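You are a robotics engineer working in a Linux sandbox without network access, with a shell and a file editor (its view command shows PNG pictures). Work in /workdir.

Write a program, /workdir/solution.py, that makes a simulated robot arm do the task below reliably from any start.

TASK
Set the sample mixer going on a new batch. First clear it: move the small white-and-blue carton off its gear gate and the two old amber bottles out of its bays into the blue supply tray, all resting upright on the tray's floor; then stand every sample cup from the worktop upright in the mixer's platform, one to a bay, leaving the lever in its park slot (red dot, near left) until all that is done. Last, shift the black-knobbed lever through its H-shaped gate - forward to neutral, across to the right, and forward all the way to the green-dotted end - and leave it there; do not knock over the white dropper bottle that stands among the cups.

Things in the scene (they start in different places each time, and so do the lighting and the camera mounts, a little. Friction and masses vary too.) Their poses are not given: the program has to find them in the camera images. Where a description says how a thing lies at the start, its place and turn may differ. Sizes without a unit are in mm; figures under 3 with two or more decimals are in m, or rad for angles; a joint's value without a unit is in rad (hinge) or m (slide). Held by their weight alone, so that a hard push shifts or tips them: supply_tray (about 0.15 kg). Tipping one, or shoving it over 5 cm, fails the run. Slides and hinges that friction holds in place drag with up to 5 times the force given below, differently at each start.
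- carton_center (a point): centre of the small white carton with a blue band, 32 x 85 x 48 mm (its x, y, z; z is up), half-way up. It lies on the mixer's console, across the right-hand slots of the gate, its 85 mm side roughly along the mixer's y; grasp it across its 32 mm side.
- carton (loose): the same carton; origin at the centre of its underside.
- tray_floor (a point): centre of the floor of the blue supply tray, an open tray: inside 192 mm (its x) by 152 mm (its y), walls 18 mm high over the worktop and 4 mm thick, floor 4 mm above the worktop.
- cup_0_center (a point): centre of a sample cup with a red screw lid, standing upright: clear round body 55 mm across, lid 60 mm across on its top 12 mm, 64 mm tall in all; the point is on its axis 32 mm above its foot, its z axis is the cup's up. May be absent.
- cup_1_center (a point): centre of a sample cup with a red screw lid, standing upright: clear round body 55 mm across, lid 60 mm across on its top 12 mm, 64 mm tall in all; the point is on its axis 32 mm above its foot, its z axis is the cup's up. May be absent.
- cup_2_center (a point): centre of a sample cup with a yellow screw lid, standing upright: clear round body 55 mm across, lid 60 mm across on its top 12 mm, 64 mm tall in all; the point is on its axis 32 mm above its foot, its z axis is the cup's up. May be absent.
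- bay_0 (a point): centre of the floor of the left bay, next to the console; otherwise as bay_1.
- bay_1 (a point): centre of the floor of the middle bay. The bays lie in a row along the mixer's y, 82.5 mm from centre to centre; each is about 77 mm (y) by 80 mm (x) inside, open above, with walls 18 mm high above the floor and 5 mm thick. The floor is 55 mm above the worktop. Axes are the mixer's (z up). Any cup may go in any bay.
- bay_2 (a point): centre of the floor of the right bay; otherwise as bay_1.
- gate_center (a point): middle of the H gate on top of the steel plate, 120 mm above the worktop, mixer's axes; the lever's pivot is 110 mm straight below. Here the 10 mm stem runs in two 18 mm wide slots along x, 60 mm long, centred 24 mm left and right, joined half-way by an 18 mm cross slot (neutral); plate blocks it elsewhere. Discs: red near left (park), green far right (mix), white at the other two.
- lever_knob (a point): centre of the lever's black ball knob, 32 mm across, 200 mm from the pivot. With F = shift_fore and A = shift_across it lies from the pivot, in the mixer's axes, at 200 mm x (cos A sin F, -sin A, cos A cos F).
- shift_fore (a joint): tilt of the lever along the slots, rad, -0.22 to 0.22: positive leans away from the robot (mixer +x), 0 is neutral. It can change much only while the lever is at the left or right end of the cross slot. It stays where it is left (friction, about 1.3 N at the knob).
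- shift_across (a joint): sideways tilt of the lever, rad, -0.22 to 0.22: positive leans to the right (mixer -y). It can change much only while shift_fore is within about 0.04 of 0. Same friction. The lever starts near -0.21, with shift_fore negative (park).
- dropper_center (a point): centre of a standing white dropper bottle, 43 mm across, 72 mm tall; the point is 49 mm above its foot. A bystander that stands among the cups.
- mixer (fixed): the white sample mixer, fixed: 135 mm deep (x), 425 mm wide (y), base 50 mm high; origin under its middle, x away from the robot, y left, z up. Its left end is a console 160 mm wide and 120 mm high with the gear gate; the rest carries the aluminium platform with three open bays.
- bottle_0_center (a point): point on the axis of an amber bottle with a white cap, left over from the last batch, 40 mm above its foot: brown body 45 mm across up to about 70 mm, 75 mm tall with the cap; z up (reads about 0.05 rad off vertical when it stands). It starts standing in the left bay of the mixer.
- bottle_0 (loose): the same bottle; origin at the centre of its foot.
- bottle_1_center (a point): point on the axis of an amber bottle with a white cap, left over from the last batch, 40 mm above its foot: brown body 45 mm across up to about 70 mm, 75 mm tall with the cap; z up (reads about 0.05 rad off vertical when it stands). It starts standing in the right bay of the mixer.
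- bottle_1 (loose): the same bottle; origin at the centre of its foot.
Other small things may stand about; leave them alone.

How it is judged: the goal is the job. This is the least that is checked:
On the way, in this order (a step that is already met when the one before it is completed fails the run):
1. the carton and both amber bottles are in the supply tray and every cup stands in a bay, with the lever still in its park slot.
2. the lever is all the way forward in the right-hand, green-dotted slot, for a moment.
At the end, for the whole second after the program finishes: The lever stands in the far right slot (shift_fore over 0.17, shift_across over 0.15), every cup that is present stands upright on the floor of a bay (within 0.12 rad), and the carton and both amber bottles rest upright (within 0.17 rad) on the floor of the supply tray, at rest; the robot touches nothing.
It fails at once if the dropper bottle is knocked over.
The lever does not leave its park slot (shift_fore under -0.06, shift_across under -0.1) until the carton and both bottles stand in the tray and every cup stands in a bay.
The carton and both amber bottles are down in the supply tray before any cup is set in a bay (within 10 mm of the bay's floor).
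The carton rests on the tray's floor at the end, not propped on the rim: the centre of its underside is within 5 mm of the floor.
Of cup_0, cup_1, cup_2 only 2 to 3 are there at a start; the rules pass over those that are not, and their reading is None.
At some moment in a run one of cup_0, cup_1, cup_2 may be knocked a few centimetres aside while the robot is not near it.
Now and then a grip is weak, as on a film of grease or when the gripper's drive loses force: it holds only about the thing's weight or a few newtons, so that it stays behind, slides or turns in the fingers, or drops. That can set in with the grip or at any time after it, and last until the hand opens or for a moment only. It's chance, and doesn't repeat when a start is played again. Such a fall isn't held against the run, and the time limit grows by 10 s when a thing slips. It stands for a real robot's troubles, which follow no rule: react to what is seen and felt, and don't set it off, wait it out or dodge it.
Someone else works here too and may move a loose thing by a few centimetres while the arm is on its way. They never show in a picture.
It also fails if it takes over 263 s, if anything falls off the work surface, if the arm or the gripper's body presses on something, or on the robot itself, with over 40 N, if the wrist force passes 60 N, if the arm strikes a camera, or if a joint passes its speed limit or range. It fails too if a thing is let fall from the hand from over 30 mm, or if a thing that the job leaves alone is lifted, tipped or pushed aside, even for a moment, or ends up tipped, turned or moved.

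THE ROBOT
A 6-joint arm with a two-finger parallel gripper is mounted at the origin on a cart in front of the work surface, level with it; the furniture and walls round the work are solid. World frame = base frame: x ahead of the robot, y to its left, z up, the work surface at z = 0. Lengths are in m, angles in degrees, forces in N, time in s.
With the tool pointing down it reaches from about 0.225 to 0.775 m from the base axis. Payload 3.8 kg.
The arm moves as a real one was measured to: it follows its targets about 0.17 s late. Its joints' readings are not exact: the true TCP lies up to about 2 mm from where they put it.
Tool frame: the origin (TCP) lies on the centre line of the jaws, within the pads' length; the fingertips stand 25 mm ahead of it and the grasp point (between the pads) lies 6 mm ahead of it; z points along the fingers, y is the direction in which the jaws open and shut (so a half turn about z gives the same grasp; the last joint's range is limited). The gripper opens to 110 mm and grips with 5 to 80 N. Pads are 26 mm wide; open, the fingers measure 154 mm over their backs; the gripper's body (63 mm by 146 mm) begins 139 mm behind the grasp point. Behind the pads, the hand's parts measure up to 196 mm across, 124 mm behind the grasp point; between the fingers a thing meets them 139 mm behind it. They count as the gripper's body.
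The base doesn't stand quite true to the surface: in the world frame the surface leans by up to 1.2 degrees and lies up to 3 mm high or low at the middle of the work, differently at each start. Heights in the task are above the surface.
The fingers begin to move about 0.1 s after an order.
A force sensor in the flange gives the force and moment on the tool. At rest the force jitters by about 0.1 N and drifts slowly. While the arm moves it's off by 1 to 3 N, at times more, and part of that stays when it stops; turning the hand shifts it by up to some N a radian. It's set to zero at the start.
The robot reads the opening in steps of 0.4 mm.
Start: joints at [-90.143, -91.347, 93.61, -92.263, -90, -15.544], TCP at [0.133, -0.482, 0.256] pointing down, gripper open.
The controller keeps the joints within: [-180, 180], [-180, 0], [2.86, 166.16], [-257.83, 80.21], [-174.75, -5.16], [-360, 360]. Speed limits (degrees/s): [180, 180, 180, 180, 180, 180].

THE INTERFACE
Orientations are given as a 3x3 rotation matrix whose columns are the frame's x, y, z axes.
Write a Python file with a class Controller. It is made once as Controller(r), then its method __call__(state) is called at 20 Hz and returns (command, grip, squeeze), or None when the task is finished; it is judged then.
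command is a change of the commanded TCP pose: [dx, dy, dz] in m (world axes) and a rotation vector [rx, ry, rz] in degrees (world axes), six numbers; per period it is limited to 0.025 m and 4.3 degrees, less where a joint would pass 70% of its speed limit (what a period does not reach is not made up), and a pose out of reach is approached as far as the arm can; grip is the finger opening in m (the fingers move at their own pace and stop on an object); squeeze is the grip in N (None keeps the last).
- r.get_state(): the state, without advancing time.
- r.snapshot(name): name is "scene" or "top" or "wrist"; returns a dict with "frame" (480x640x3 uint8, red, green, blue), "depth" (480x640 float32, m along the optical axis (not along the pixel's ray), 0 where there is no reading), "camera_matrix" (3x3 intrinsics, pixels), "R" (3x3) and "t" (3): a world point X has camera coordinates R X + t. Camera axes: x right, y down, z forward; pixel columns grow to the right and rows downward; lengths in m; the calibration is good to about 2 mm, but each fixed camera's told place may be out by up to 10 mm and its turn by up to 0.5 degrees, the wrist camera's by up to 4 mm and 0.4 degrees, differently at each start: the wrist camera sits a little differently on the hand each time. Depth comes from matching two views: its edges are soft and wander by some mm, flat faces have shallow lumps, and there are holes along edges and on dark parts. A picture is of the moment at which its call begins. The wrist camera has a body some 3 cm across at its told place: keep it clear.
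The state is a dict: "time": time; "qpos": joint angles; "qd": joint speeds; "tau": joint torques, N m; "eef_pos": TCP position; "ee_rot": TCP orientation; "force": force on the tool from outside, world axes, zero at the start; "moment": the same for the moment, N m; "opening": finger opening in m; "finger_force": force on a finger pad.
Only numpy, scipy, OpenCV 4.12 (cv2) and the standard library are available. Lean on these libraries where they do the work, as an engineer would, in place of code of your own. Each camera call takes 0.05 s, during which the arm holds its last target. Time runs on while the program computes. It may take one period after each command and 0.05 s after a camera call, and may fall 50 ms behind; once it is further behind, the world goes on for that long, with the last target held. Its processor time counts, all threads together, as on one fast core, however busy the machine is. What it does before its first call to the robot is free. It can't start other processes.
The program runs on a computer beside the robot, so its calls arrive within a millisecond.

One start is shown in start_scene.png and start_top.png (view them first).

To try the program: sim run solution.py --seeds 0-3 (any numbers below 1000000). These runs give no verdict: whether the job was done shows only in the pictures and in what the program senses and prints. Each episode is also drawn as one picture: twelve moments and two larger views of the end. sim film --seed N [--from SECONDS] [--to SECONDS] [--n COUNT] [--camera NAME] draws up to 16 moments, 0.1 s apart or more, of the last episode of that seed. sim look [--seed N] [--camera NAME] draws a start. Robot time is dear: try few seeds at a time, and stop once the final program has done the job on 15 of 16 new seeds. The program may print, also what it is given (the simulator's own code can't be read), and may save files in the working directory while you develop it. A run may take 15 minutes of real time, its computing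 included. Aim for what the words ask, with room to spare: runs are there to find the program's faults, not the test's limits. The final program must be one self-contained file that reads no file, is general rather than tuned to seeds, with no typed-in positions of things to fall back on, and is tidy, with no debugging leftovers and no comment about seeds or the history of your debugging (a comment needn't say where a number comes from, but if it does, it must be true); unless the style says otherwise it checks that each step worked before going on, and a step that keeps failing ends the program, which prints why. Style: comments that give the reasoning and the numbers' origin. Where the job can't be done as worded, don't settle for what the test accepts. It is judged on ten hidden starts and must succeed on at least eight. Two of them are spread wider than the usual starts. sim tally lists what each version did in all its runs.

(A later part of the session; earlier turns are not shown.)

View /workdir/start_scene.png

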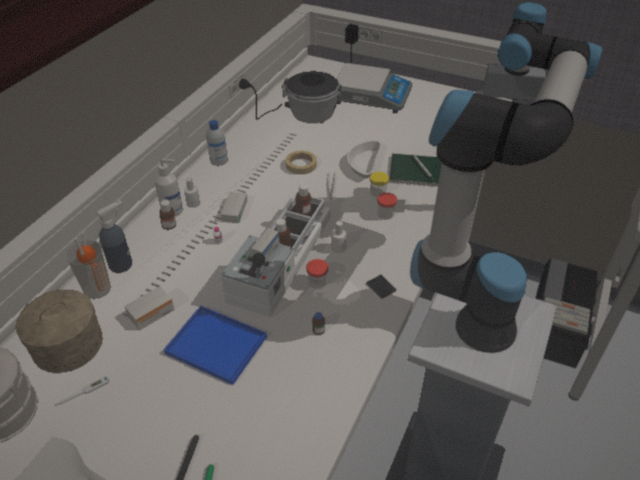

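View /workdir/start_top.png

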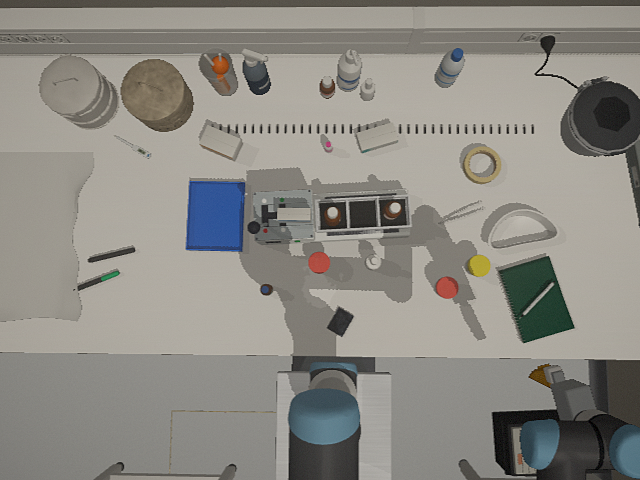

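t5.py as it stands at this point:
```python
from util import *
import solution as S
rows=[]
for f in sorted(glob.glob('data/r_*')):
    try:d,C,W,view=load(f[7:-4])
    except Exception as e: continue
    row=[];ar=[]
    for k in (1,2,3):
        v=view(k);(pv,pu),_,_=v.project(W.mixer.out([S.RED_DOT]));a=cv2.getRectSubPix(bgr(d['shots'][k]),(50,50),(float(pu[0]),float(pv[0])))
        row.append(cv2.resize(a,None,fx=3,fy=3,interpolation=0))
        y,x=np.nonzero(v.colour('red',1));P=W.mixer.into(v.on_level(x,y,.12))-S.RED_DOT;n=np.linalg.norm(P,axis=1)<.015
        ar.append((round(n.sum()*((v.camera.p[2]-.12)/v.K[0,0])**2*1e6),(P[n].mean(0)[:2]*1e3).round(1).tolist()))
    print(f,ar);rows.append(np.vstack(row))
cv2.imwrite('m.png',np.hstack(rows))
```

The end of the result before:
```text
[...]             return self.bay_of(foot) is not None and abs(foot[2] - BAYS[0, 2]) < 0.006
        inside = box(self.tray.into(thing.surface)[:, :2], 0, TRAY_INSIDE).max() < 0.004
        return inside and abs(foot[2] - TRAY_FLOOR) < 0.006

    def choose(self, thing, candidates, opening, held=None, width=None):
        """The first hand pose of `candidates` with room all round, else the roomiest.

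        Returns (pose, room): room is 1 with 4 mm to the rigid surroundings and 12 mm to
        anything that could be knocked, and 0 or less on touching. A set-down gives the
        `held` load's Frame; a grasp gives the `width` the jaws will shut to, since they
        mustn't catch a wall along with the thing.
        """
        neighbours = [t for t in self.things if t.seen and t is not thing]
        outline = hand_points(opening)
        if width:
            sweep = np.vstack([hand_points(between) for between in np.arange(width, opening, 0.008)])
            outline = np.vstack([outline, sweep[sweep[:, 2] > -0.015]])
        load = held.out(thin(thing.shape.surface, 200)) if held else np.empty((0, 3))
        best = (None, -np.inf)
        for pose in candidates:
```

```bash
cd /workdir && sed -n 352,382p solution.py; sed -n 700,1080p solution.py
```

```bash
cd /workdir && sed -n 1080,1440p solution.py
```

```bash
cd /workdir && python3 t5.py; cat devtail.py
```

View /workdir/m.png

```text
        feet.append((*centre, 0))
        xy = xy[~inside]
    return feet


def fit_tray(view, tray):
    """Refit the tray's outline to where blue meets bare worktop; None if too little shows."""
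    has_depth = view.depth[::view.stride, ::view.stride] > 0
    in_front = ndimage.binary_dilation(has_depth & (view.points[..., 2] > TRAY_RIM + 0.012), iterations=4)
    rows, columns = np.indices(has_depth.shape) * view.stride
    near = box(tray.into(view.on_level(columns, rows, TRAY_RIM))[..., :2], 0, TRAY_INSIDE) < 0.09
    blue = ndimage.binary_opening(view.colour("blue") & near & ~in_front, np.ones((3, 3))).astype(np.uint8)
    if blue.sum() < 1000:
        return None
    # The hull leaves out the edges round things that stand in the tray.
    hull = cv2.fillConvexPoly(np.zeros_like(blue), cv2.convexHull(cv2.findNonZero(blue)), 1) > 0
    v, u = np.nonzero(ndimage.binary_dilation(blue) & ~hull & ~in_front & ~view.colour("blue"))
    # A ray along the outline grazes the wall's top or, if that wall faces the camera, its foot.
    edge = np.stack([view.on_level(u * view.stride, v * view.stride, z) for z in (TRAY_RIM, 0)], 1)
    if len(edge) < 100:
        return None
    start = np.r_[tray.p[:2], tray.yaw]

    def misfit(x):
        return box(flat(*x).into(edge)[..., :2], 0, TRAY_INSIDE + TRAY_WALL + 0.001).min(1)

    # The weak pull towards the last pose settles what a partial outline leaves open.
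    x = robust_fit(lambda x: np.r_[misfit(x), 0.05 * (x - start) * (1, 1, 0.1)], start, (0.03, 0.008, 0.002))
    return flat(*x) if np.mean(np.abs(misfit(x)) < 0.004) > 0.6 else None


        for pose in candidates:
            hand = hand_frame(pose)
            joint4, reachable = inner_wrist(hand)
            if not (reachable and inner_wrist(hand_frame(raised(pose, pose[2] + 0.07)))[1]):
                continue
            # The load is tested 10 mm up, where it doesn't touch its own floor.
            points = np.vstack([hand.out(outline), hand.out(load) + 0.01 * UP, joint4 - 0.07 * UP])
            room = self.fixed_distance(points).min() / 0.004
            if room <= best[1]:
                continue
            gaps = [self.columns.query(points, distance_upper_bound=0.02)[0].min() - 0.003,
                    self.lever_distance(points).min()] + [t.distance(points).min() for t in neighbours]
            room = min(room, min(gaps) / 0.012)
            if room > best[1]:
                best = (pose, room)
            if room >= 1:
                break
        return best

    def grasps(self, thing):
        """Hand poses that grasp a thing, as a list of (attitude after, jaw width, poses), best first.

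        The nearer the fingers point along the thing's axis, from top to foot, the less the
        hand has to lean to stand it up; then come a deep grasp and the usual yaw.
        """
        shape, R = thing.shape, thing.frame.R
        if shape.round:
            level = np.cross(R[:, 2], UP if thing.tilt > 0.1 else self.mixer.R[:, 1])
            sides = [(turn(*R[:, 2] * a) @ level / norm(level), shape.size[0]) for a in np.arange(24) * np.pi / 12]
        else:
            sides = [(sign * R[:, k], shape.size[k]) for k in (0, 1) for sign in (1, -1)]
        options = [(jaw, width, turn(*jaw * bend) @ -R[:, 2], shape.grasp_height, abs(bend))
                   for jaw, width in sides
                   for bend in np.radians([0, 20, -20, 45, -45, 70, -70, 90, -90, 135, -135, 180])]
        if abs(R[2, 2]) < 0.4:      # lying: as a last resort, take it by its ends
            along = R[2, 2] * R[:, 2] - UP
            options += [(sign * R[:, 2], shape.size[2], along / norm(along), shape.size[2] / 2, np.pi / 2)
                        for sign in (1, -1)]
        # Backing off clears the tips of a low wall, or of the worktop when the hand leans.
        backs = (0, 0.006, 0.012) if shape.round else (0, 0.006, 0.012, 0.018)
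        ranked = {}
        for (jaw, width, along, height, bend), back in product(options, backs):
            if abs(jaw[2]) < 0.4 and angle(along, -UP) < MAX_LEAN:
                tcp = thing.frame.out(height * UP) - (GRASP_POINT + back) * along
                hand = Frame(tcp, np.c_[np.cross(jaw, along), jaw, along])
                pose = hand_pose(hand)
                cost = 4 * bend + back / 0.006 + 10 * abs(jaw[2]) + abs(pose[3] - WORK_YAW - self.mixer.yaw) / 4
                ranked.setdefault((resting_up(shape, hand.R.T @ R)[0], width), []).append((cost, pose))
        return [(*key, [pose for _, pose in sorted(ranked[key], key=lambda ranking: ranking[0])])
                for key in sorted(ranked)]

    def best_grasp(self, thing):
        """(pose, jaw width, opening on the way down), opening less where it is tight; or None."""
        options = []
        for (_, width, poses), extra in product(self.grasps(thing), (JAW_ROOM, JAW_ROOM / 2)):
            opening = min(width + extra, FULL_OPEN)
            pose, room = self.choose(thing, poses, opening, width=width)
            options.append((room, pose, width, opening))
            if room > 0.5:
                break
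        room, *grasp = max(options, key=lambda option: option[0], default=(-1,))
        return grasp if room > 0 else None

    def can_be_raised(self, thing, frame, attitude):
        """Whether, left at `frame`, it could next be grasped so as to end nearer upright."""
        return any(self.choose(thing, poses, min(width + JAW_ROOM, FULL_OPEN), width=width)[1] > 0.6
                   for after, width, poses in self.grasps(Thing(thing.shape, frame)) if after < attitude)

    def put_downs(self, thing, held, spots, yaws):
        """Hand poses that rest the held thing on each spot, as upright as the hand can."""
        bend = swing(resting_up(thing.shape, held.R)[1], -UP)
        for yaw, spot in product(yaws, spots):
            R = hand_frame((0, 0, 0, yaw, 0, 0)).R @ turn(*bend)
            load = Frame(R=R) @ held
            centre = load.out(thing.shape.height / 2 * UP)
            yield hand_pose(Frame(spot - np.r_[centre[:2], load.out(thing.shape.surface)[:, 2].min()], R))

    def goal_pose(self, thing, held, opening):
        """The hand pose that stands its load at its goal; None if there is no room for that."""
        if resting_up(thing.shape, held.R)[0]:
            return None
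        if thing.shape is CUP:
            taken = [self.bay_of(t.centre) for t in self.things if t is not thing and t.seen]
            spots = sorted((self.mixer.out(bay) for k, bay in enumerate(BAYS) if k not in taken),
                           key=lambda spot: norm(spot - thing.centre))
            yaws = self.mixer.yaw + WORK_YAW + TURNS
        else:
            grid = sorted(product(np.arange(-0.06, 0.061, 0.01), np.arange(-0.045, 0.046, 0.009)),
                          key=lambda xy: norm(np.subtract(xy, thing.slot)))
            spots = self.tray.out([(*xy, TRAY_FLOOR) for xy in grid])
            yaws = self.tray.yaw + WORK_YAW + TURNS[:4]
        # Near its slot at any turn is better than far from it, in the next thing's way.
        for some in (spots[:9], spots[9:]):
            pose, room = self.choose(thing, self.put_downs(thing, held, some, yaws), opening, held)
            if room > 0.5:
                return pose
        return None

    def spare_pose(self, thing, held, opening, pose):
        """A hand pose near `pose` that rests its load on free worktop, as upright as it can."""
        attitude = resting_up(thing.shape, held.R)[0]
        spots = np.array([(x, y, 0) for x in np.arange(0.32, 0.7, 0.03) for y in np.arange(-0.5, 0.6, 0.03)])
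        obstacles = np.vstack([self.others] + [t.surface for t in self.things if t is not thing])
        free = np.min([cKDTree(obstacles[:, :2]).query(spots[:, :2])[0], mixer_distance(self.mixer.into(spots)),
                       tray_distance(self.tray.into(spots))], axis=0)
        cost = norm((spots - thing.centre)[:, :2], axis=1) - 5 * np.minimum(free, 0.1)
        yaws = sorted(WORK_YAW + TURNS, key=lambda yaw: abs(wrap(yaw - pose[3])))
        roomy = []
        for spot in spots[np.argsort(cost)[:20]]:
            for candidate in self.put_downs(thing, held, [spot], yaws):
                if self.choose(thing, [candidate], opening, held)[1] > 0.6:
                    if not attitude or self.can_be_raised(thing, hand_frame(candidate) @ held, attitude):
                        return candidate
                    roomy.append(candidate)
        if not roomy:
            raise Stop(f"there is no room to set the {thing.shape.name} down")
        return roomy[0]

    def heights(self, but):
        """Height maps of the ground a dropped load would land on, and of all it could knock."""
        plan = np.dstack([PLAN, np.zeros(MAP_SHAPE)])
        in_mixer, in_tray = self.mixer.into(plan)[..., :2], self.tray.into(plan)[..., :2]
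        ground = np.max([(box(in_mixer, 0, MIXER_HALF) < 0) * BAY_WALL_TOP,
                         (box(in_mixer, CONSOLE[:2], (MIXER_HALF[0], 0.08)) < 0) * CONSOLE[2],
                         (box(in_tray, 0, TRAY_INSIDE + TRAY_WALL) < 0) * TRAY_RIM], axis=0)
        stem = np.linspace(PIVOT, PIVOT + LEVER_LENGTH * lever_axis(*self.lever), 12)[6:]
        lever = [(norm(in_mixer - p[:2], axis=-1) < radius) * (p[2] + radius)
                 for p, radius in zip(stem, [0.008] * 5 + [KNOB_RADIUS])]
        loose = height_map(np.vstack([self.others] + [t.surface for t in self.things if t.seen and t is not but]))
        return ground, np.max([loose, *lever], axis=0)

    def route(self, thing, held, opening, start, goal):
        """Hand poses from over `start` to over `goal` that carry a thing low and clear.

        A grip can fail at any time, so the route is the cheapest by length, by the height
        the load would fall and by its nearness to things it could knock over.
        """
        ground, loose = self.heights(but=thing)

        # How far the hand and its load hang under the TCP, cell by cell, at any turn on
        # the way. Grown by 10 mm sideways and 25 mm downwards for errors and for sliding.
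        outline = np.vstack([hand_points(opening), held.out(thing.shape.surface)])
        swept = np.vstack([outline @ hand_frame(p).R.T for p in np.linspace(start, goal, 9)])
        swept = swept[swept[:, 2] < 0.2]
        reach = int(np.abs(swept[:, :2]).max() / CELL) + 4
        hang = np.full((2 * reach + 1,) * 2, -1.0)
        np.maximum.at(hang, tuple((reach - np.rint(swept[:, :2] / CELL).astype(int)).T), 0.025 - swept[:, 2])
        hang = ndimage.maximum_filter(hang, footprint=cv2.getStructuringElement(cv2.MORPH_ELLIPSE, (5, 5)))
        needed = ndimage.grey_dilation(np.maximum(ground, loose), structure=hang, footprint=hang > -1, mode="constant")

        nearness = np.exp(-ndimage.distance_transform_edt(loose < 0.03) * CELL / 0.04)
        off_limits = (PLAN[..., 0] < 0.3) | (norm(PLAN, axis=-1) > 0.76)    # the worktop's edge; the end of reach
        toll = 1 + 15 * (needed - ground) + 12 * nearness + 50 * off_limits
        index = np.arange(toll.size).reshape(MAP_SHAPE)
        edges = []
        for di, dj in ((0, 1), (1, 0), (1, 1), (1, -1)):
            a = index[1:-1, 1:-1].ravel()
            b = a + di * MAP_SHAPE[1] + dj
            climb = np.abs(needed.flat[a] - needed.flat[b])
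            edges.append((a, b, np.hypot(di, dj) * CELL * (toll.flat[a] + toll.flat[b]) / 2 + 3 * climb))
        a, b, cost = np.hstack(edges)
        graph = coo_matrix((cost, (a.astype(int), b.astype(int))), (toll.size,) * 2).tocsr()
        towards_goal = dijkstra(graph, False, index[cells(goal)], return_predecessors=True)[1]
        nodes = [index[cells(start)]]
        while towards_goal[nodes[-1]] >= 0:
            nodes.append(towards_goal[nodes[-1]])
        xy = PLAN.reshape(-1, 2)[nodes]
        xy = ndimage.gaussian_filter1d(np.vstack([[start[:2]] * 6, xy, [goal[:2]] * 6]), 2, axis=0, mode="nearest")

        # One rise and one descent, no steeper than 45 degrees.
        z = needed[cells(xy)]
        z[0], z[-1] = max(z[0], start[2]), max(z[-1], goal[2] + 0.02)
        z = np.minimum(np.maximum.accumulate(z), np.maximum.accumulate(z[::-1])[::-1])
        way = np.r_[0, np.cumsum(norm(np.diff(xy, axis=0), axis=1))]
        z = np.max(z - np.abs(way[:, None] - way), axis=1)
        return np.column_stack([xy, z, np.linspace(start[3:], goal[3:], len(z))])


# ---------------------------------------------------------------- the robot

class Controller:
    """The job is one generator, `run`; each value it yields is one period's command."""

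    def __init__(self, robot):
        self.robot = robot
        self.table = Frame()            # table frame in the base frame
        self.camera_error = Frame()     # correction of the wrist camera, in the tool frame
        self.grip = FULL_OPEN
        self.load, self.making_room = None, False
        self.job = self.run()

    def __call__(self, state):
        self.state = state
        try:
            command = next(self.job, None)
        except Stop as reason:
            print(f"Stopped at {state['time']:.0f} s: {reason}")
            return None
        return None if command is None else (command, self.grip, SQUEEZE)

    def say(self, text):
        print(f"{self.state['time']:5.1f} s  {text}")

    # ---- motion

    @property
    def measured(self):
        """The hand's Frame in the base frame, by the joint readings."""
        return Frame(self.state["eef_pos"], self.state["ee_rot"])

    @property
    def hand(self):
        return self.table.inverse() @ self.measured

    @property
    def force(self):
        return self.state["force"] @ self.table.R

    def command(self, pose):
        """One period's step towards a pose. Commands are changes, so their sum is kept in `sent`."""
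        target = self.table @ hand_frame(pose)
        shift = target.p - self.sent.p
        spin = Rotation.from_matrix(target.R @ self.sent.R.T).as_rotvec()
        share = 1 / max(1, norm(shift) / 0.024, norm(spin) / np.radians(4.2))      # a period's limits
        self.pose, self.sent = np.array(pose), Frame(self.sent.p + share * shift, turn(*share * spin) @ self.sent.R)
        yield share * np.r_[shift, np.degrees(spin)]

    def wait(self, seconds):
        for _ in range(round(seconds / PERIOD)):
            yield from self.command(self.pose)

    def settle(self):
        """Wait out the arm's lag. If it stays short, the controller cut some steps: start afresh."""
        for _ in range(20):
            if norm(self.measured.p - self.sent.p) < 0.0006 and np.abs(self.state["qd"]).max() < 1:
                return
            yield from self.wait(PERIOD)
        pose = hand_pose(self.hand)
        pose[3] = self.pose[3] + wrap(pose[3] - self.pose[3])
        self.sent, self.pose = self.measured, pose

    def follow(self, poses, speed, limit=20.0, watch=None):
        """Move through poses with a smooth start and stop; False if cut short.

        It is cut short when `watch` says so or the force changes by `limit`, plus 10 N for
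        each radian turned, as the sensor's zero moves with the hand's turn.
        """
        poses = np.vstack([self.pose, poses])
        steps = np.diff(poses, axis=0)
        # Turning at 1.1 rad/s leaves joint 6 room under its limit for the base's share.
        durations = np.maximum(norm(steps[:, :3], axis=1) / speed, norm(steps[:, 3:], axis=1) / 1.1)
        times = np.r_[0, np.cumsum(durations + 1e-6)]
        ramp = np.hanning(int(np.clip(speed / 0.03, 2, 10)) + 2)
        pace = np.convolve(np.ones(int(times[-1] / PERIOD) + 1), ramp[1:-1])
        zero = self.force
        for t in np.cumsum(pace) / pace.sum() * times[-1]:
            yield from self.command([np.interp(t, times, column) for column in poses.T])
            pressed = norm(self.force - zero) > limit + 10 * norm(self.pose[3:] - poses[0, 3:])
            if pressed or (watch and watch()):
                yield from self.command(np.r_[self.hand.p, self.pose[3:]])     # take back the lag
                return False
        return True

    def way_up(self, pose):
        """Poses up to the travelling height: plumb, except where reach runs out."""
        return [within_reach(raised(pose, z)) for z in np.linspace(pose[2], max(pose[2], TRAVEL_Z), 8)]

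    def rise(self):
        if self.pose[2] < TRAVEL_Z - 0.01:
            yield from self.follow(self.way_up(self.pose), 0.25, limit=30)

    def travel(self, pose):
        """Move the empty hand: up, over everything in an arc round the base, and down."""
        yield from self.rise()
        descent = self.way_up(pose)[::-1]
        arc = np.linspace(self.pose, descent[0], 20)
        radius = np.linspace(*norm(arc[[0, -1], :2], axis=1), 20)
        arc[:, :2] *= (radius / norm(arc[:, :2], axis=1))[:, None]
        for leg in (arc, descent, descent[-1:]):      # the last makes up for steps cut short
            if norm(leg[-1] - self.pose) > 1e-4 and not (yield from self.follow(leg, 0.3)):
                raise Stop("the hand met something on its way")
            if norm(descent[-1] - self.pose) < 1e-4:
                yield from self.settle()

    def set_jaws(self, opening):
        """Order an opening and wait until the fingers have stopped."""
        self.grip = opening
        readings = []
        while len(readings) < 6 or (np.ptp(readings[-4:]) > 0.0005 and len(readings) < 50):
            yield from self.wait(PERIOD)
            readings.append(self.state["opening"])

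    # ---- looking

    def shoot(self):
        self.state = self.robot.get_state()
        return self.robot.snapshot("wrist"), self.measured, self.state["opening"]

    def wrist_view(self, shot, hand, opening):
        to_table = self.table.inverse()
        view = View(shot, to_table @ hand @ self.camera_error @ hand.inverse() @ told_camera(shot), 2)
        view.hide_hand(to_table @ hand, opening)
        return view

    def look(self):
        view = self.wrist_view(*self.shoot())
        self.world.tray = fit_tray(view, self.world.tray) or self.world.tray
        return view

    def look_from_above(self, point, yaw=None):
        """Open the hand and look with the camera nearly over a point, clear of the fingers."""
        yaw = WORK_YAW + self.world.mixer.yaw if yaw is None else yaw
        yield from self.rise()
        self.grip = FULL_OPEN
        x, y = point[:2] + 0.04 * np.array([np.cos(yaw), np.sin(yaw)])
        yield from self.travel([x, y, TRAVEL_Z, yaw, 0, 0])
        return self.look()

    def top_view(self):
        shot = self.robot.snapshot("top")
        return View(shot, self.top_to_table @ told_camera(shot), 1)

    def survey(self):
        """Map the scene with the top camera, then make the map exact with the wrist's."""
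        shot = self.robot.snapshot("top")
        view = View(shot, told_camera(shot), 1)
        points = thin(view.points[view.valid & in_work_area(view.points)], 3000)
        plane = robust_fit(lambda x: plane_frame(*x).into(points)[:, 2], np.zeros(3))
        self.top_to_table = plane_frame(*plane).inverse()
        top = View(shot, self.top_to_table @ told_camera(shot), 1)
        rough = flat(*rough_mixer(top))

        # Two views far apart and a third a quarter turn round, all from places where
        # neither the lever nor the carton hides the red dot.
        shots = []
        for x, y, yaw in ((-0.10, -0.07, np.pi), (-0.10, 0.10, np.pi), (-0.01, 0.035, WORK_YAW)):
            yield from self.travel([*rough.out((x, y, 0.30)), yaw + rough.yaw, 0, 0])
            shots.append(self.shoot())
        mixer = self.calibrate(shots, rough)
        self.pose = hand_pose(self.table.inverse() @ self.sent)

        # The mixer, seen by both cameras, takes most of the error out of the top one.
        self.top_to_table = Frame(mixer.p - rough.p) @ self.top_to_table
        top = View(shot, self.top_to_table @ told_camera(shot), 1)
        world = self.world = World(mixer, rough_tray(top))
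        # The carton goes to the far end of the tray, the bottles side by side at the near end.
        self.old_batch = [Thing(CARTON, mixer @ Frame(CONSOLE), (0.05, 0)),
                          Thing(BOTTLE, mixer @ Frame(BAYS[0]), (-0.04, 0.036)),
                          Thing(BOTTLE, mixer @ Frame(BAYS[2]), (-0.04, -0.036))]
        self.cups = [Thing(CUP, Frame(foot)) for foot in rough_cups(top)]
        if not 2 <= len(self.cups) <= 3:
            raise Stop(f"{len(self.cups)} cups are in sight, not two or three")
        world.things = self.old_batch + self.cups
        views = [self.wrist_view(*s) for s in shots]
        world.find_knob(views[-1])
        for thing in self.old_batch:
            world.find(thing, views[1], 0.06)
        for cup in self.cups:
            cup.seen = True
        points = top.points[world.loose_mask(top, 0.018)]
        world.others = points[world.unexplained(points, 0.022)]
        beside_mixer = box(mixer.into(world.others)[:, :2], 0, MIXER_HALF) > 0
        world.clutter = ndimage.maximum_filter(height_map(world.others[beside_mixer]), 3)
        for view in views:
            world.absorb(view)

    def calibrate(self, shots, rough):
        """Fit the worktop, the mixer and the wrist camera's turn and sideways offset together.

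        The camera's errors move with the hand and the scene doesn't, which parts the two.
        Returns the mixer's Frame.
        """
        views = [self.wrist_view(*s) for s in shots]
        hands = [s[1] for s in shots]
        eye = hands[0].into(views[0].camera.p)
        clouds = []
        for view in views:
            points = view.points[view.valid & in_work_area(view.points)]
            near = mixer_distance(rough.into(points)) < 0.025
            clouds.append(np.vstack([thin(points[near], 4000), thin(points[~near], 1000)]))
```

```text

        def unpack(x):
            error = Frame(eye + (*x[6:8], 0), turn(*x[8:])) @ Frame(-eye)
            table, mixer = plane_frame(*x[:3]), flat(*x[3:6])
            return table, mixer, error, [(table @ mixer).inverse() @ h @ error @ h.inverse() for h in hands]

        def residuals(x, dots):
            parts = [0.02 * x[6:]]
            for to_mixer, cloud, view, dot in zip(unpack(x)[3], clouds, views, dots):
                points = to_mixer.out(cloud)
                parts.append(np.minimum(points[:, 2], mixer_distance(points)))
                if dot:     # a sharp colour landmark, worth many depth points
                    camera = to_mixer @ view.camera
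                    ray = camera.R @ view.rays(*dot)
                    miss = camera.p + ray * (RED_DOT[2] - camera.p[2]) / ray[2] - RED_DOT
                    parts.append(np.tile(miss[:2], 300))
            return np.concatenate(parts)

        # Depth alone gets near enough to pick the red dot out.
        x = np.r_[0, 0, 0, rough.p[:2], rough.yaw, np.zeros(5)]
        x = robust_fit(lambda x: residuals(x, [None] * len(shots)), x, (0.006,))
        self.table, mixer, self.camera_error, _ = unpack(x)
        dots = [red_dot_pixel(self.wrist_view(*s), mixer) for s in shots]
        x = robust_fit(lambda x: residuals(x, dots), x, (0.003,))
        if np.mean(np.abs(residuals(x, dots)) < 0.004) < 0.6:
            raise Stop("the mixer's model doesn't fit the wrist camera's pictures")
        self.table, mixer, self.camera_error, _ = unpack(x)
        return mixer

    def spot(self, thing, view, radius):
        found = self.world.find(thing, view, radius)
        self.world.absorb(view)
        return found

    def locate(self, thing):
        """Find a thing where it should be or near there, else search for it."""
        view = yield from self.look_from_above(thing.centre)
        if not (self.spot(thing, view, 0.08) or self.spot(thing, view, 0.25)):
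            yield from self.search(thing)
        if thing.shape is CARTON and thing.tumbled and abs(thing.frame.R[2, 0]) < 0.5:
            yield from self.read_band(thing)

    def search(self, thing):
        """Clear the top camera's view and go to look at whatever is new in it."""
        self.say(f"searching for the {thing.shape.name}")
        world, thing.seen = self.world, False
        yield from self.travel(self.park)
        top = self.top_view()
        points = top.points[world.loose_mask(top, 0.015) & (top.points[..., 2] < 0.19)]
        points = points[world.unexplained(points, 0.015) & ~world.is_clutter(points)]
        places = [points[group].mean(0) for group in clusters(points, 40)]
        places.sort(key=lambda place: norm(place - thing.centre))
        for place in places[:3]:
            thing.frame = Frame(place - thing.centre) @ thing.frame
            if self.spot(thing, (yield from self.look_from_above(place)), 0.1):
                return
        raise Stop(f"the {thing.shape.name} can't be found")

    def read_band(self, carton):
        """Look at a fallen carton's long sides, from 0.25 m aside, to see which way up it is."""
        across = carton.frame.R[:, 0] * (1, 1, 0)
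        yaw = WORK_YAW + wrap(np.arctan2(across[1], across[0]), np.pi)
        for side in (-1, 1):
            if carton.tumbled:
                self.spot(carton, (yield from self.look_from_above(carton.centre + side * 0.25 * across, yaw)), 0.05)
        carton.tumbled = False
        self.spot(carton, (yield from self.look_from_above(carton.centre)), 0.05)

    def see_in_hand(self, thing, held):
        """The load's Frame in the tool frame as the camera sees it now; None if it doesn't.

        Flat pads leave it three freedoms: along x and z, and turning about the jaws' axis.
        Only if those don't explain the picture is it allowed to have slid far or hang askew.
        """
        view, hand, shape = self.look(), self.hand, thing.shape
        local = hand.into(view.points)
        mask = view.valid & (shape.distance(held.into(local)) < 0.045) & (np.abs(local[..., 1]) < 0.045)
        points = view.points[mask]
        mask[mask] = (self.world.fixed_distance(points) > 0.005) & self.world.unexplained(points, 0.005, but=thing)
        marked = view.colour(shape.mark)[mask] if shape.mark else np.zeros(mask.sum(), bool)
        best = (0.3, None)
        tries = [(held, [0, 2, 4], True)] + [
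            (Frame(slide * UP, turn(0, spin, 0)) @ held, freedoms, False)
            for freedoms, slide, spin in product(([0, 2, 4], [0, 1, 2, 3, 4]), (0, 0.025), (0, 0.6, -0.6))]
        for start, freedoms, close in tries:
            if mask.sum() < 100 or best[0] > 0.8:
                break
            fit = fit_shape(shape, local[mask], marked, start, freedoms, close)
            quality = fit_quality(shape, hand @ fit, view.points[mask], marked, view)
            if quality > best[0] + 0.07:
                best = (quality, fit)
        if best[1]:
            thing.frame, thing.seen = hand @ best[1], True
            view.valid &= thing.distance(view.points) > 0.02
            self.world.absorb(view)
        return best[1]

    # ---- handling

    def pick(self, thing):
        """Close the fingers on a thing; returns the Load, or None if that failed."""
        world = self.world
        for _ in range(3):
            grasp = world.best_grasp(thing)
            if grasp is None:
                yield from self.make_room(thing)
                return None
            pose, width, opening = grasp
            hover = raised(pose, thing.surface[:, 2].max() + TIP + 0.025)
            if norm(hover - self.pose) > 0.01:
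                yield from self.rise()
                self.grip = opening
                yield from self.travel(hover)
            # Look again from close by: it may have been moved while the arm was on its way.
            before = thing.frame
            if not self.spot(thing, self.look(), 0.06):
                return None
            shift = thing.centre - before.out(thing.shape.height / 2 * UP)
            axes = (2,) if thing.shape.round else (0, 2)
            if norm(shift) < 0.005 and all(angle(before.R[:, k], thing.frame.R[:, k]) < 0.2 for k in axes):
                break
        else:
            return None
        pose = pose + np.r_[shift, 0, 0, 0]
        self.grip = opening
        yield from self.follow([raised(pose, self.pose[2])], 0.1)
        yield from self.settle()
        if not (yield from self.follow([pose], 0.07, limit=8)):
            self.say("the fingers met something")
            return None
        yield from self.settle()
        yield from self.set_jaws(0)
        if abs(self.state["opening"] - width) > 0.012:
            self.say(f"the jaws shut to {1000 * self.state['opening']:.0f} mm, not on the {thing.shape.name}")
            yield from self.set_jaws(opening)
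            return None
        held = self.hand.inverse() @ thing.frame
        held.p[1] -= held.out(thing.shape.size[2] / 2 * UP)[1]     # the jaws have centred it
        return Load(thing, held, self.state["opening"], opening, self.pose)

    def make_room(self, thing):
        """Put aside the thing of the job that hems another in; it is fetched again later."""
        near = [t for t in self.world.things if t is not thing and t.distance(thing.surface).min() < 0.04]
        if not near or self.making_room:
            raise Stop(f"there is no room for the fingers at the {thing.shape.name}")
        neighbour = min(near, key=lambda t: t.distance(thing.surface).min())
        self.say(f"moving the {neighbour.shape.name} out of the way")
        self.making_room = True
        yield from self.locate(neighbour)
        yield from self.transfer(neighbour)
        self.making_room = False

    def shut(self):
        """The jaws have closed further: the load has left them, wholly or partly."""
        return self.state["opening"] < self.load.width - 0.006

    def weak(self):
        return self.shut() or self.state["finger_force"] < 0.7 * SQUEEZE

    def lower(self, pose):
        """Bring the load down until it is felt to rest, at a crawl for the last 6 mm.

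        The arm is stiff (some 20 N a millimetre) and late, so it touches at 12 mm/s.
        """
        yield from self.follow([raised(pose, self.pose[2])], 0.08)
        yield from self.settle()
        near = raised(pose, min(pose[2] + 0.006, self.pose[2]))
        if not self.shut() and (yield from self.follow([near], 0.07, limit=7, watch=self.shut)):
            yield from self.settle()
            yield from self.follow([raised(pose, pose[2] - 0.006)], 0.012, limit=3, watch=self.shut)
        yield from self.wait(0.2)

    def put_back(self, sag=0.0):
        """Return a load that has slid down by `sag`, or is weakly held, for a fresh grasp."""
        load, thing = self.load, self.load.thing
        self.say(f"weak grip on the {thing.shape.name}: putting it back")
        if not self.shut():
            yield from self.lower(raised(load.origin, load.origin[2] + sag))
        thing.frame = hand_frame(load.origin) @ load.grasped
        thing.tumbled = thing.tumbled or self.shut()
        yield from self.set_jaws(load.release)

    def lift(self):
        """Lift the load 15 mm and see that it came along; False, having let go, if not."""
        load, thing = self.load, self.load.thing
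        load.grasped = self.see_in_hand(thing, load.held) or load.held
        yield from self.follow([raised(load.origin, load.origin[2] + 0.015)], 0.08, watch=self.weak)
        yield from self.settle()
        load.held = None if self.shut() else self.see_in_hand(thing, load.grasped)
        sag = (Thing(thing.shape, self.hand @ load.grasped).centre - thing.centre)[2] if load.held else 0.0
        if load.held and sag < 0.004 and not self.weak():
            return True
        yield from self.put_back(sag)
        return False

    def destination(self):
        """The hand pose to set the load down with; a resting pose once chosen is kept while it serves."""
        load, world = self.load, self.world
        thing, held, release = load.thing, load.held, load.release
        goal = None
        if load.rest and norm(world.tray.p - load.tray.p) < 0.005:
            goal, room = world.choose(thing, [hand_pose(load.rest @ held.inverse())], release, held)
            goal = goal if room > 0.3 and norm(goal[4:]) < MAX_LEAN + 0.2 else None
        if goal is None:
            goal = None if self.making_room else world.goal_pose(thing, held, release)
            goal = world.spare_pose(thing, held, release, self.pose) if goal is None else goal
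            load.rest, load.tray = hand_frame(goal) @ held, world.tray
        if abs(wrap(goal[3] - self.pose[3])) < 0.3:     # no full turn at the ends of the yaw range
            goal[3] = self.pose[3] + wrap(goal[3] - self.pose[3])
        return goal

    def transfer(self, thing):
        """One try at taking a thing to its goal, or to a better attitude on the way there."""
        name = thing.shape.name
        load = self.load = yield from self.pick(thing)
        if load is None or not (yield from self.lift()):
            return
        for stage in range(6):
            goal = self.destination()
            arrived = norm(goal[:2] - self.pose[:2]) < 0.012 and norm(goal[3:] - self.pose[3:]) < 0.15
            if arrived:
                yield from self.lower(goal)
            else:
                route = self.world.route(thing, load.held, load.width, self.pose, goal)
                watch = self.shut if stage else self.weak
                risen = yield from self.follow([raised(self.pose, route[0, 2])], 0.15, watch=watch)
                if watch() and not self.shut():     # weak while still over the place it came from
                    yield from self.put_back()
                    return
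                if risen:
                    yield from self.follow(route, 0.18, limit=12, watch=self.shut)
                yield from self.settle()

            if self.shut():     # it is gone, unless the jaws have caught a narrower part
                yield from self.set_jaws(0)
                load.width = self.state["opening"]
                if load.width < 0.6 * thing.shape.size[0]:
                    self.say(f"the {name} was dropped")
                    thing.frame, thing.seen, thing.tumbled = self.hand @ load.held, False, True
                    yield from self.set_jaws(load.release)
                    return
            load.held = self.see_in_hand(thing, load.held) or load.held
            thing.frame = self.hand @ load.held

            if arrived:
                if thing.surface[:, 2].min() < load.rest.out(thing.shape.surface)[:, 2].min() + 0.008:
                    yield from self.set_jaws(load.release)
                    return
                self.say(f"the {name} met something on its way down")
                yield from self.follow([raised(self.pose, self.pose[2] + 0.02)], 0.08, watch=self.shut)
                yield from self.settle()
        raise Stop(f"the {name} can't be set down")

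    def deliver(self, thing):
        """Work on a thing until it is seen at its goal; returns whether it had to be handled."""
        for tries in range(8):
            yield from self.locate(thing)
            if self.world.at_goal(thing):
                self.say(f"{thing.shape.name} in place")
                return tries > 0
            yield from self.transfer(thing)
        raise Stop(f"the {thing.shape.name} didn't get to its place in eight tries")

    def make_sure(self, *groups):
        """Look over each group again and put right what is astray, until a round needs nothing."""
        for _ in range(4):
            handled = False
            for group in groups:
                view = yield from self.look_from_above(np.mean([t.centre for t in group], axis=0))
                for thing in [t for t in group if not (self.world.find(t, view, 0.05) and self.world.at_goal(t))]:
                    handled |= yield from self.deliver(thing)
            if not handled:
                return
        raise Stop("things keep leaving their places")

    # ---- the lever

    def lever_pose(self, angles, offset):
        """The hand leans with the lever, so that the ball needn't roll between the pads.

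        It leans 0.15 rad less far forward than the lever, which saves reach.
        """
        lever = Frame(PIVOT, turn(0, angles[0], 0) @ turn(angles[1], 0, 0))
        grasp = Frame(LEVER_LENGTH * UP, turn(0, -0.15, 0)) @ hand_frame((0, 0, GRASP_POINT - 0.002, WORK_YAW, 0, 0))
        return hand_pose(Frame(offset) @ self.world.mixer @ lever @ grasp)

    def shift_lever(self, knob):
        """Grasp the knob and take it through the gate from wherever it stands."""
        world = self.world
        aim = np.array(world.lever)     # (fore, across) that the hand is at
        offset = knob - world.mixer.out(PIVOT + LEVER_LENGTH * lever_axis(*aim))
        opening = self.grip = 2 * KNOB_RADIUS + JAW_ROOM
        pose = self.lever_pose(aim, offset)
        yield from self.travel(raised(pose, TRAVEL_Z))
        if not (yield from self.follow([pose], 0.07, limit=8)):
            return
        yield from self.settle()
        zero = self.force
        yield from self.set_jaws(0)

        def move(joint, to):
            start, aim[joint] = aim.copy(), to
            way = [self.lever_pose(angles, offset) for angles in np.linspace(start, aim, 12)]
            free = yield from self.follow(way, 0.035, limit=18, watch=lambda: self.state["opening"] < 0.02)
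            yield from self.settle()
            offset[2] += (self.force - zero)[2] / 30e3      # yield along the stem, where all is stiff
            return free

        def push(joint, end):
            """Move one joint to `end`, by sight; False if it doesn't get there.

            The fingers give about 1 mm a newton, so the lever's drag of up to 6.5 N leaves
            it as much as 0.03 rad behind: the hand goes on by what is seen to be missing.
            """
            to = end + 0.015 * np.sign(end - aim[joint])
            for _ in range(3):
                if not (yield from move(joint, to)) or world.find_knob(self.look()) is None:
                    return False
                missing = end - world.lever[joint]
                if abs(missing) < 0.008 or (end and missing < 0):
                    break
                to = np.clip(to + missing, end - 0.05, end + 0.05)
            yield from move(joint, world.lever[joint])      # take the strain out of the fingers
            return abs(missing) < 0.025

        legs = [(0, 0.0), (1, SLOT_ACROSS), (0, SLOT_END)]
        # Neutral is skipped if an earlier try has got it to the right-hand slots.
        for joint, end in legs[1:] if aim[1] > 0.15 else legs:
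            if not (yield from push(joint, end)):
                break
        yield from self.set_jaws(opening)

    def start_mixer(self):
        gate = self.world.mixer.out(PIVOT)
        for _ in range(5):
            knob = self.world.find_knob((yield from self.look_from_above(gate - (0, 0.03, 0))))
            if knob is None:
                continue
            fore, across = self.world.lever
            self.say(f"lever at fore {fore:.3f}, across {across:.3f}")
            if fore > 0.2 and across > 0.18:
                return
            yield from self.shift_lever(knob)
        raise Stop("the lever didn't get to the green dot")

    # ---- the job

    def run(self):
        self.sent = self.measured
        self.pose = hand_pose(self.hand)
        self.park = raised(self.pose, TRAVEL_Z)     # at the start the arm hides nothing
        yield from self.survey()
        for thing in self.old_batch:
            yield from self.deliver(thing)
        yield from self.make_sure(self.old_batch)
        for cup in self.cups:
            yield from self.deliver(cup)
        yield from self.make_sure(self.old_batch, self.cups)
        yield from self.start_mixer()
        yield from self.make_sure(self.cups, self.old_batch)
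        self.say("done")
```

```text
data/r_24466798_3104.pkl [(140, [-0.6, 0.5]), (137, [-0.1, 0.3]), (161, [-0.0, 0.2])]
data/r_24466848_3106.pkl [(136, [0.1, -0.3]), (132, [0.5, 0.7]), (154, [0.0, -0.1])]
data/r_24466974_3103.pkl [(140, [-0.1, -0.4]), (136, [0.0, 0.4]), (155, [0.1, 0.1])]
data/r_24467176_3101.pkl [(137, [0.0, 0.4]), (135, [-0.0, -0.1]), (161, [0.0, 0.4])]
data/r_24591382_3137.pkl [(132, [-0.0, -0.3]), (129, [0.1, 0.2]), (155, [-0.2, -0.1])]
data/r_24598895_3145.pkl [(143, [0.0, 0.5]), (141, [-0.3, -0.1]), (162, [-0.1, 0.1])]

# ---- development wrapper
import pickle, time as _t, os
np.set_printoptions(precision=4,suppress=True,linewidth=160)
_Base=Controller
_fr=fit_resting
VERB=False
def fit_resting(shape,points,*a):
    q=_fr(shape,points,*a)
    if VERB or q[0]<.7 or q[1].R[2,2]<.999: print('    fit',shape.shape.name,len(points),'q%.2f'%q[0],q[1].p,'tilt %.2f'%angle(q[1].R[:,2],UP))
    return q
_ch=World.choose
def _choose(s,*a,**k):
    r=_ch(s,*a,**k)
    if VERB or (-9<r[1]<.5 and not(isinstance(a[1],list) and len(a[1])==1) and a[1] is not None and not getattr(s,'q',0)): print('    choose',a[0].shape.name,len(a)>3,r)
    return r
World.choose=_choose
class _R:
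    def __init__(s,r,c): s.r=r;s.c=c
    def get_state(s): return s.r.get_state()
    def snapshot(s,n):
        d=s.r.snapshot(n);s.c.shots.append(dict(d,name=n,st=s.c.state));return d
class Controller(_Base):
    def __init__(s,r):
        s.shots=[];s.log=[];s.gaps={};_Base.__init__(s,_R(r,s));s.id=int(_t.time()*1000)%10**8;s.id=f'{s.id}_{os.getpid()}'
    def __call__(s,st):
        try: c=_Base.__call__(s,st)
        except Exception:
            s.dump();raise
        s.log.append((st['time'],*s.hand.p,*s.force,st['opening'],st['finger_force'],*s.pose,s.grip))
        w=getattr(s,'world',None)
        if w and len(s.log)%2==0:
            P=s.hand.out(hand_points(round(st['opening'],3)))
            g=dict(fixed=w.fixed_distance(P).min(),others=w.columns.query(P,distance_upper_bound=.05)[0].min())
            if not hasattr(s,'lev'):g['lever']=w.lever_distance(P).min()
            for k,v in g.items():s.gaps[k]=min(s.gaps.get(k,(99,0)),(round(min(float(v),.05)*1000),round(st['time'],1)))
        if c is None: print('gaps',s.gaps);s.dump()
        return c
    def dump(s):
        w=getattr(s,'world',None);F=lambda f:(f.p,f.R)
        pickle.dump(dict(shots=[dict(c,frame=cv2.imencode('.jpg',c['frame'],[1,93])[1],depth=cv2.imencode('.png',(np.minimum(c['depth'],3)*5000).astype(np.uint16))[1]) for c in s.shots],log=np.array(s.log),table=F(s.table),ce=F(s.camera_error),mixer=w and F(w.mixer),tray=w and F(w.tray)),open(f'/workdir/data/r_{s.id}.pkl','wb'));print('saved',s.id)
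    def calibrate(s,shots,rough):
        m=_Base.calibrate(s,shots,rough)
        print('mixer',m.p,round(m.yaw,3),'cam',s.camera_error.out([0,0,.1]),cv2.Rodrigues(s.camera_error.R)[0].ravel(),[red_dot_pixel(s.wrist_view(*x),m) is not None for x in shots]);return m
    def see_in_hand(s,t,h):
        r=_Base.see_in_hand(s,t,h)
        if VERB or r is None or norm(r.p-h.p)>.003: s.say(f'  inhand {h.p} -> {r and r.p} {r and r.R[:,2]} op {s.state["opening"]:.4f} ff {s.state["finger_force"]:.1f}')
        return r
    def shift_lever(s,k):
        s.lev=1;i=len(s.log);yield from _Base.shift_lever(s,k);F=np.array(s.log[i+40:])[:,4:7];print('   lever force range',np.ptp(F,axis=0))
    def deliver(s,t):
        r=yield from _Base.deliver(s,t)
        print('         at',(s.world.mixer.into(t.frame.p)-BAYS[s.world.bay_of(t.frame.p)] if t.shape is CUP else s.world.tray.into(t.frame.p)-(*t.slot,.004))*1000)
        return r

_sp=World.spare_pose
def _spare(s,*a):
    s.q=1;t=_t.time();r=_sp(s,*a);s.q=0;print('    spare',r,round(_t.time()-t,2));return r
World.spare_pose=_spare
```

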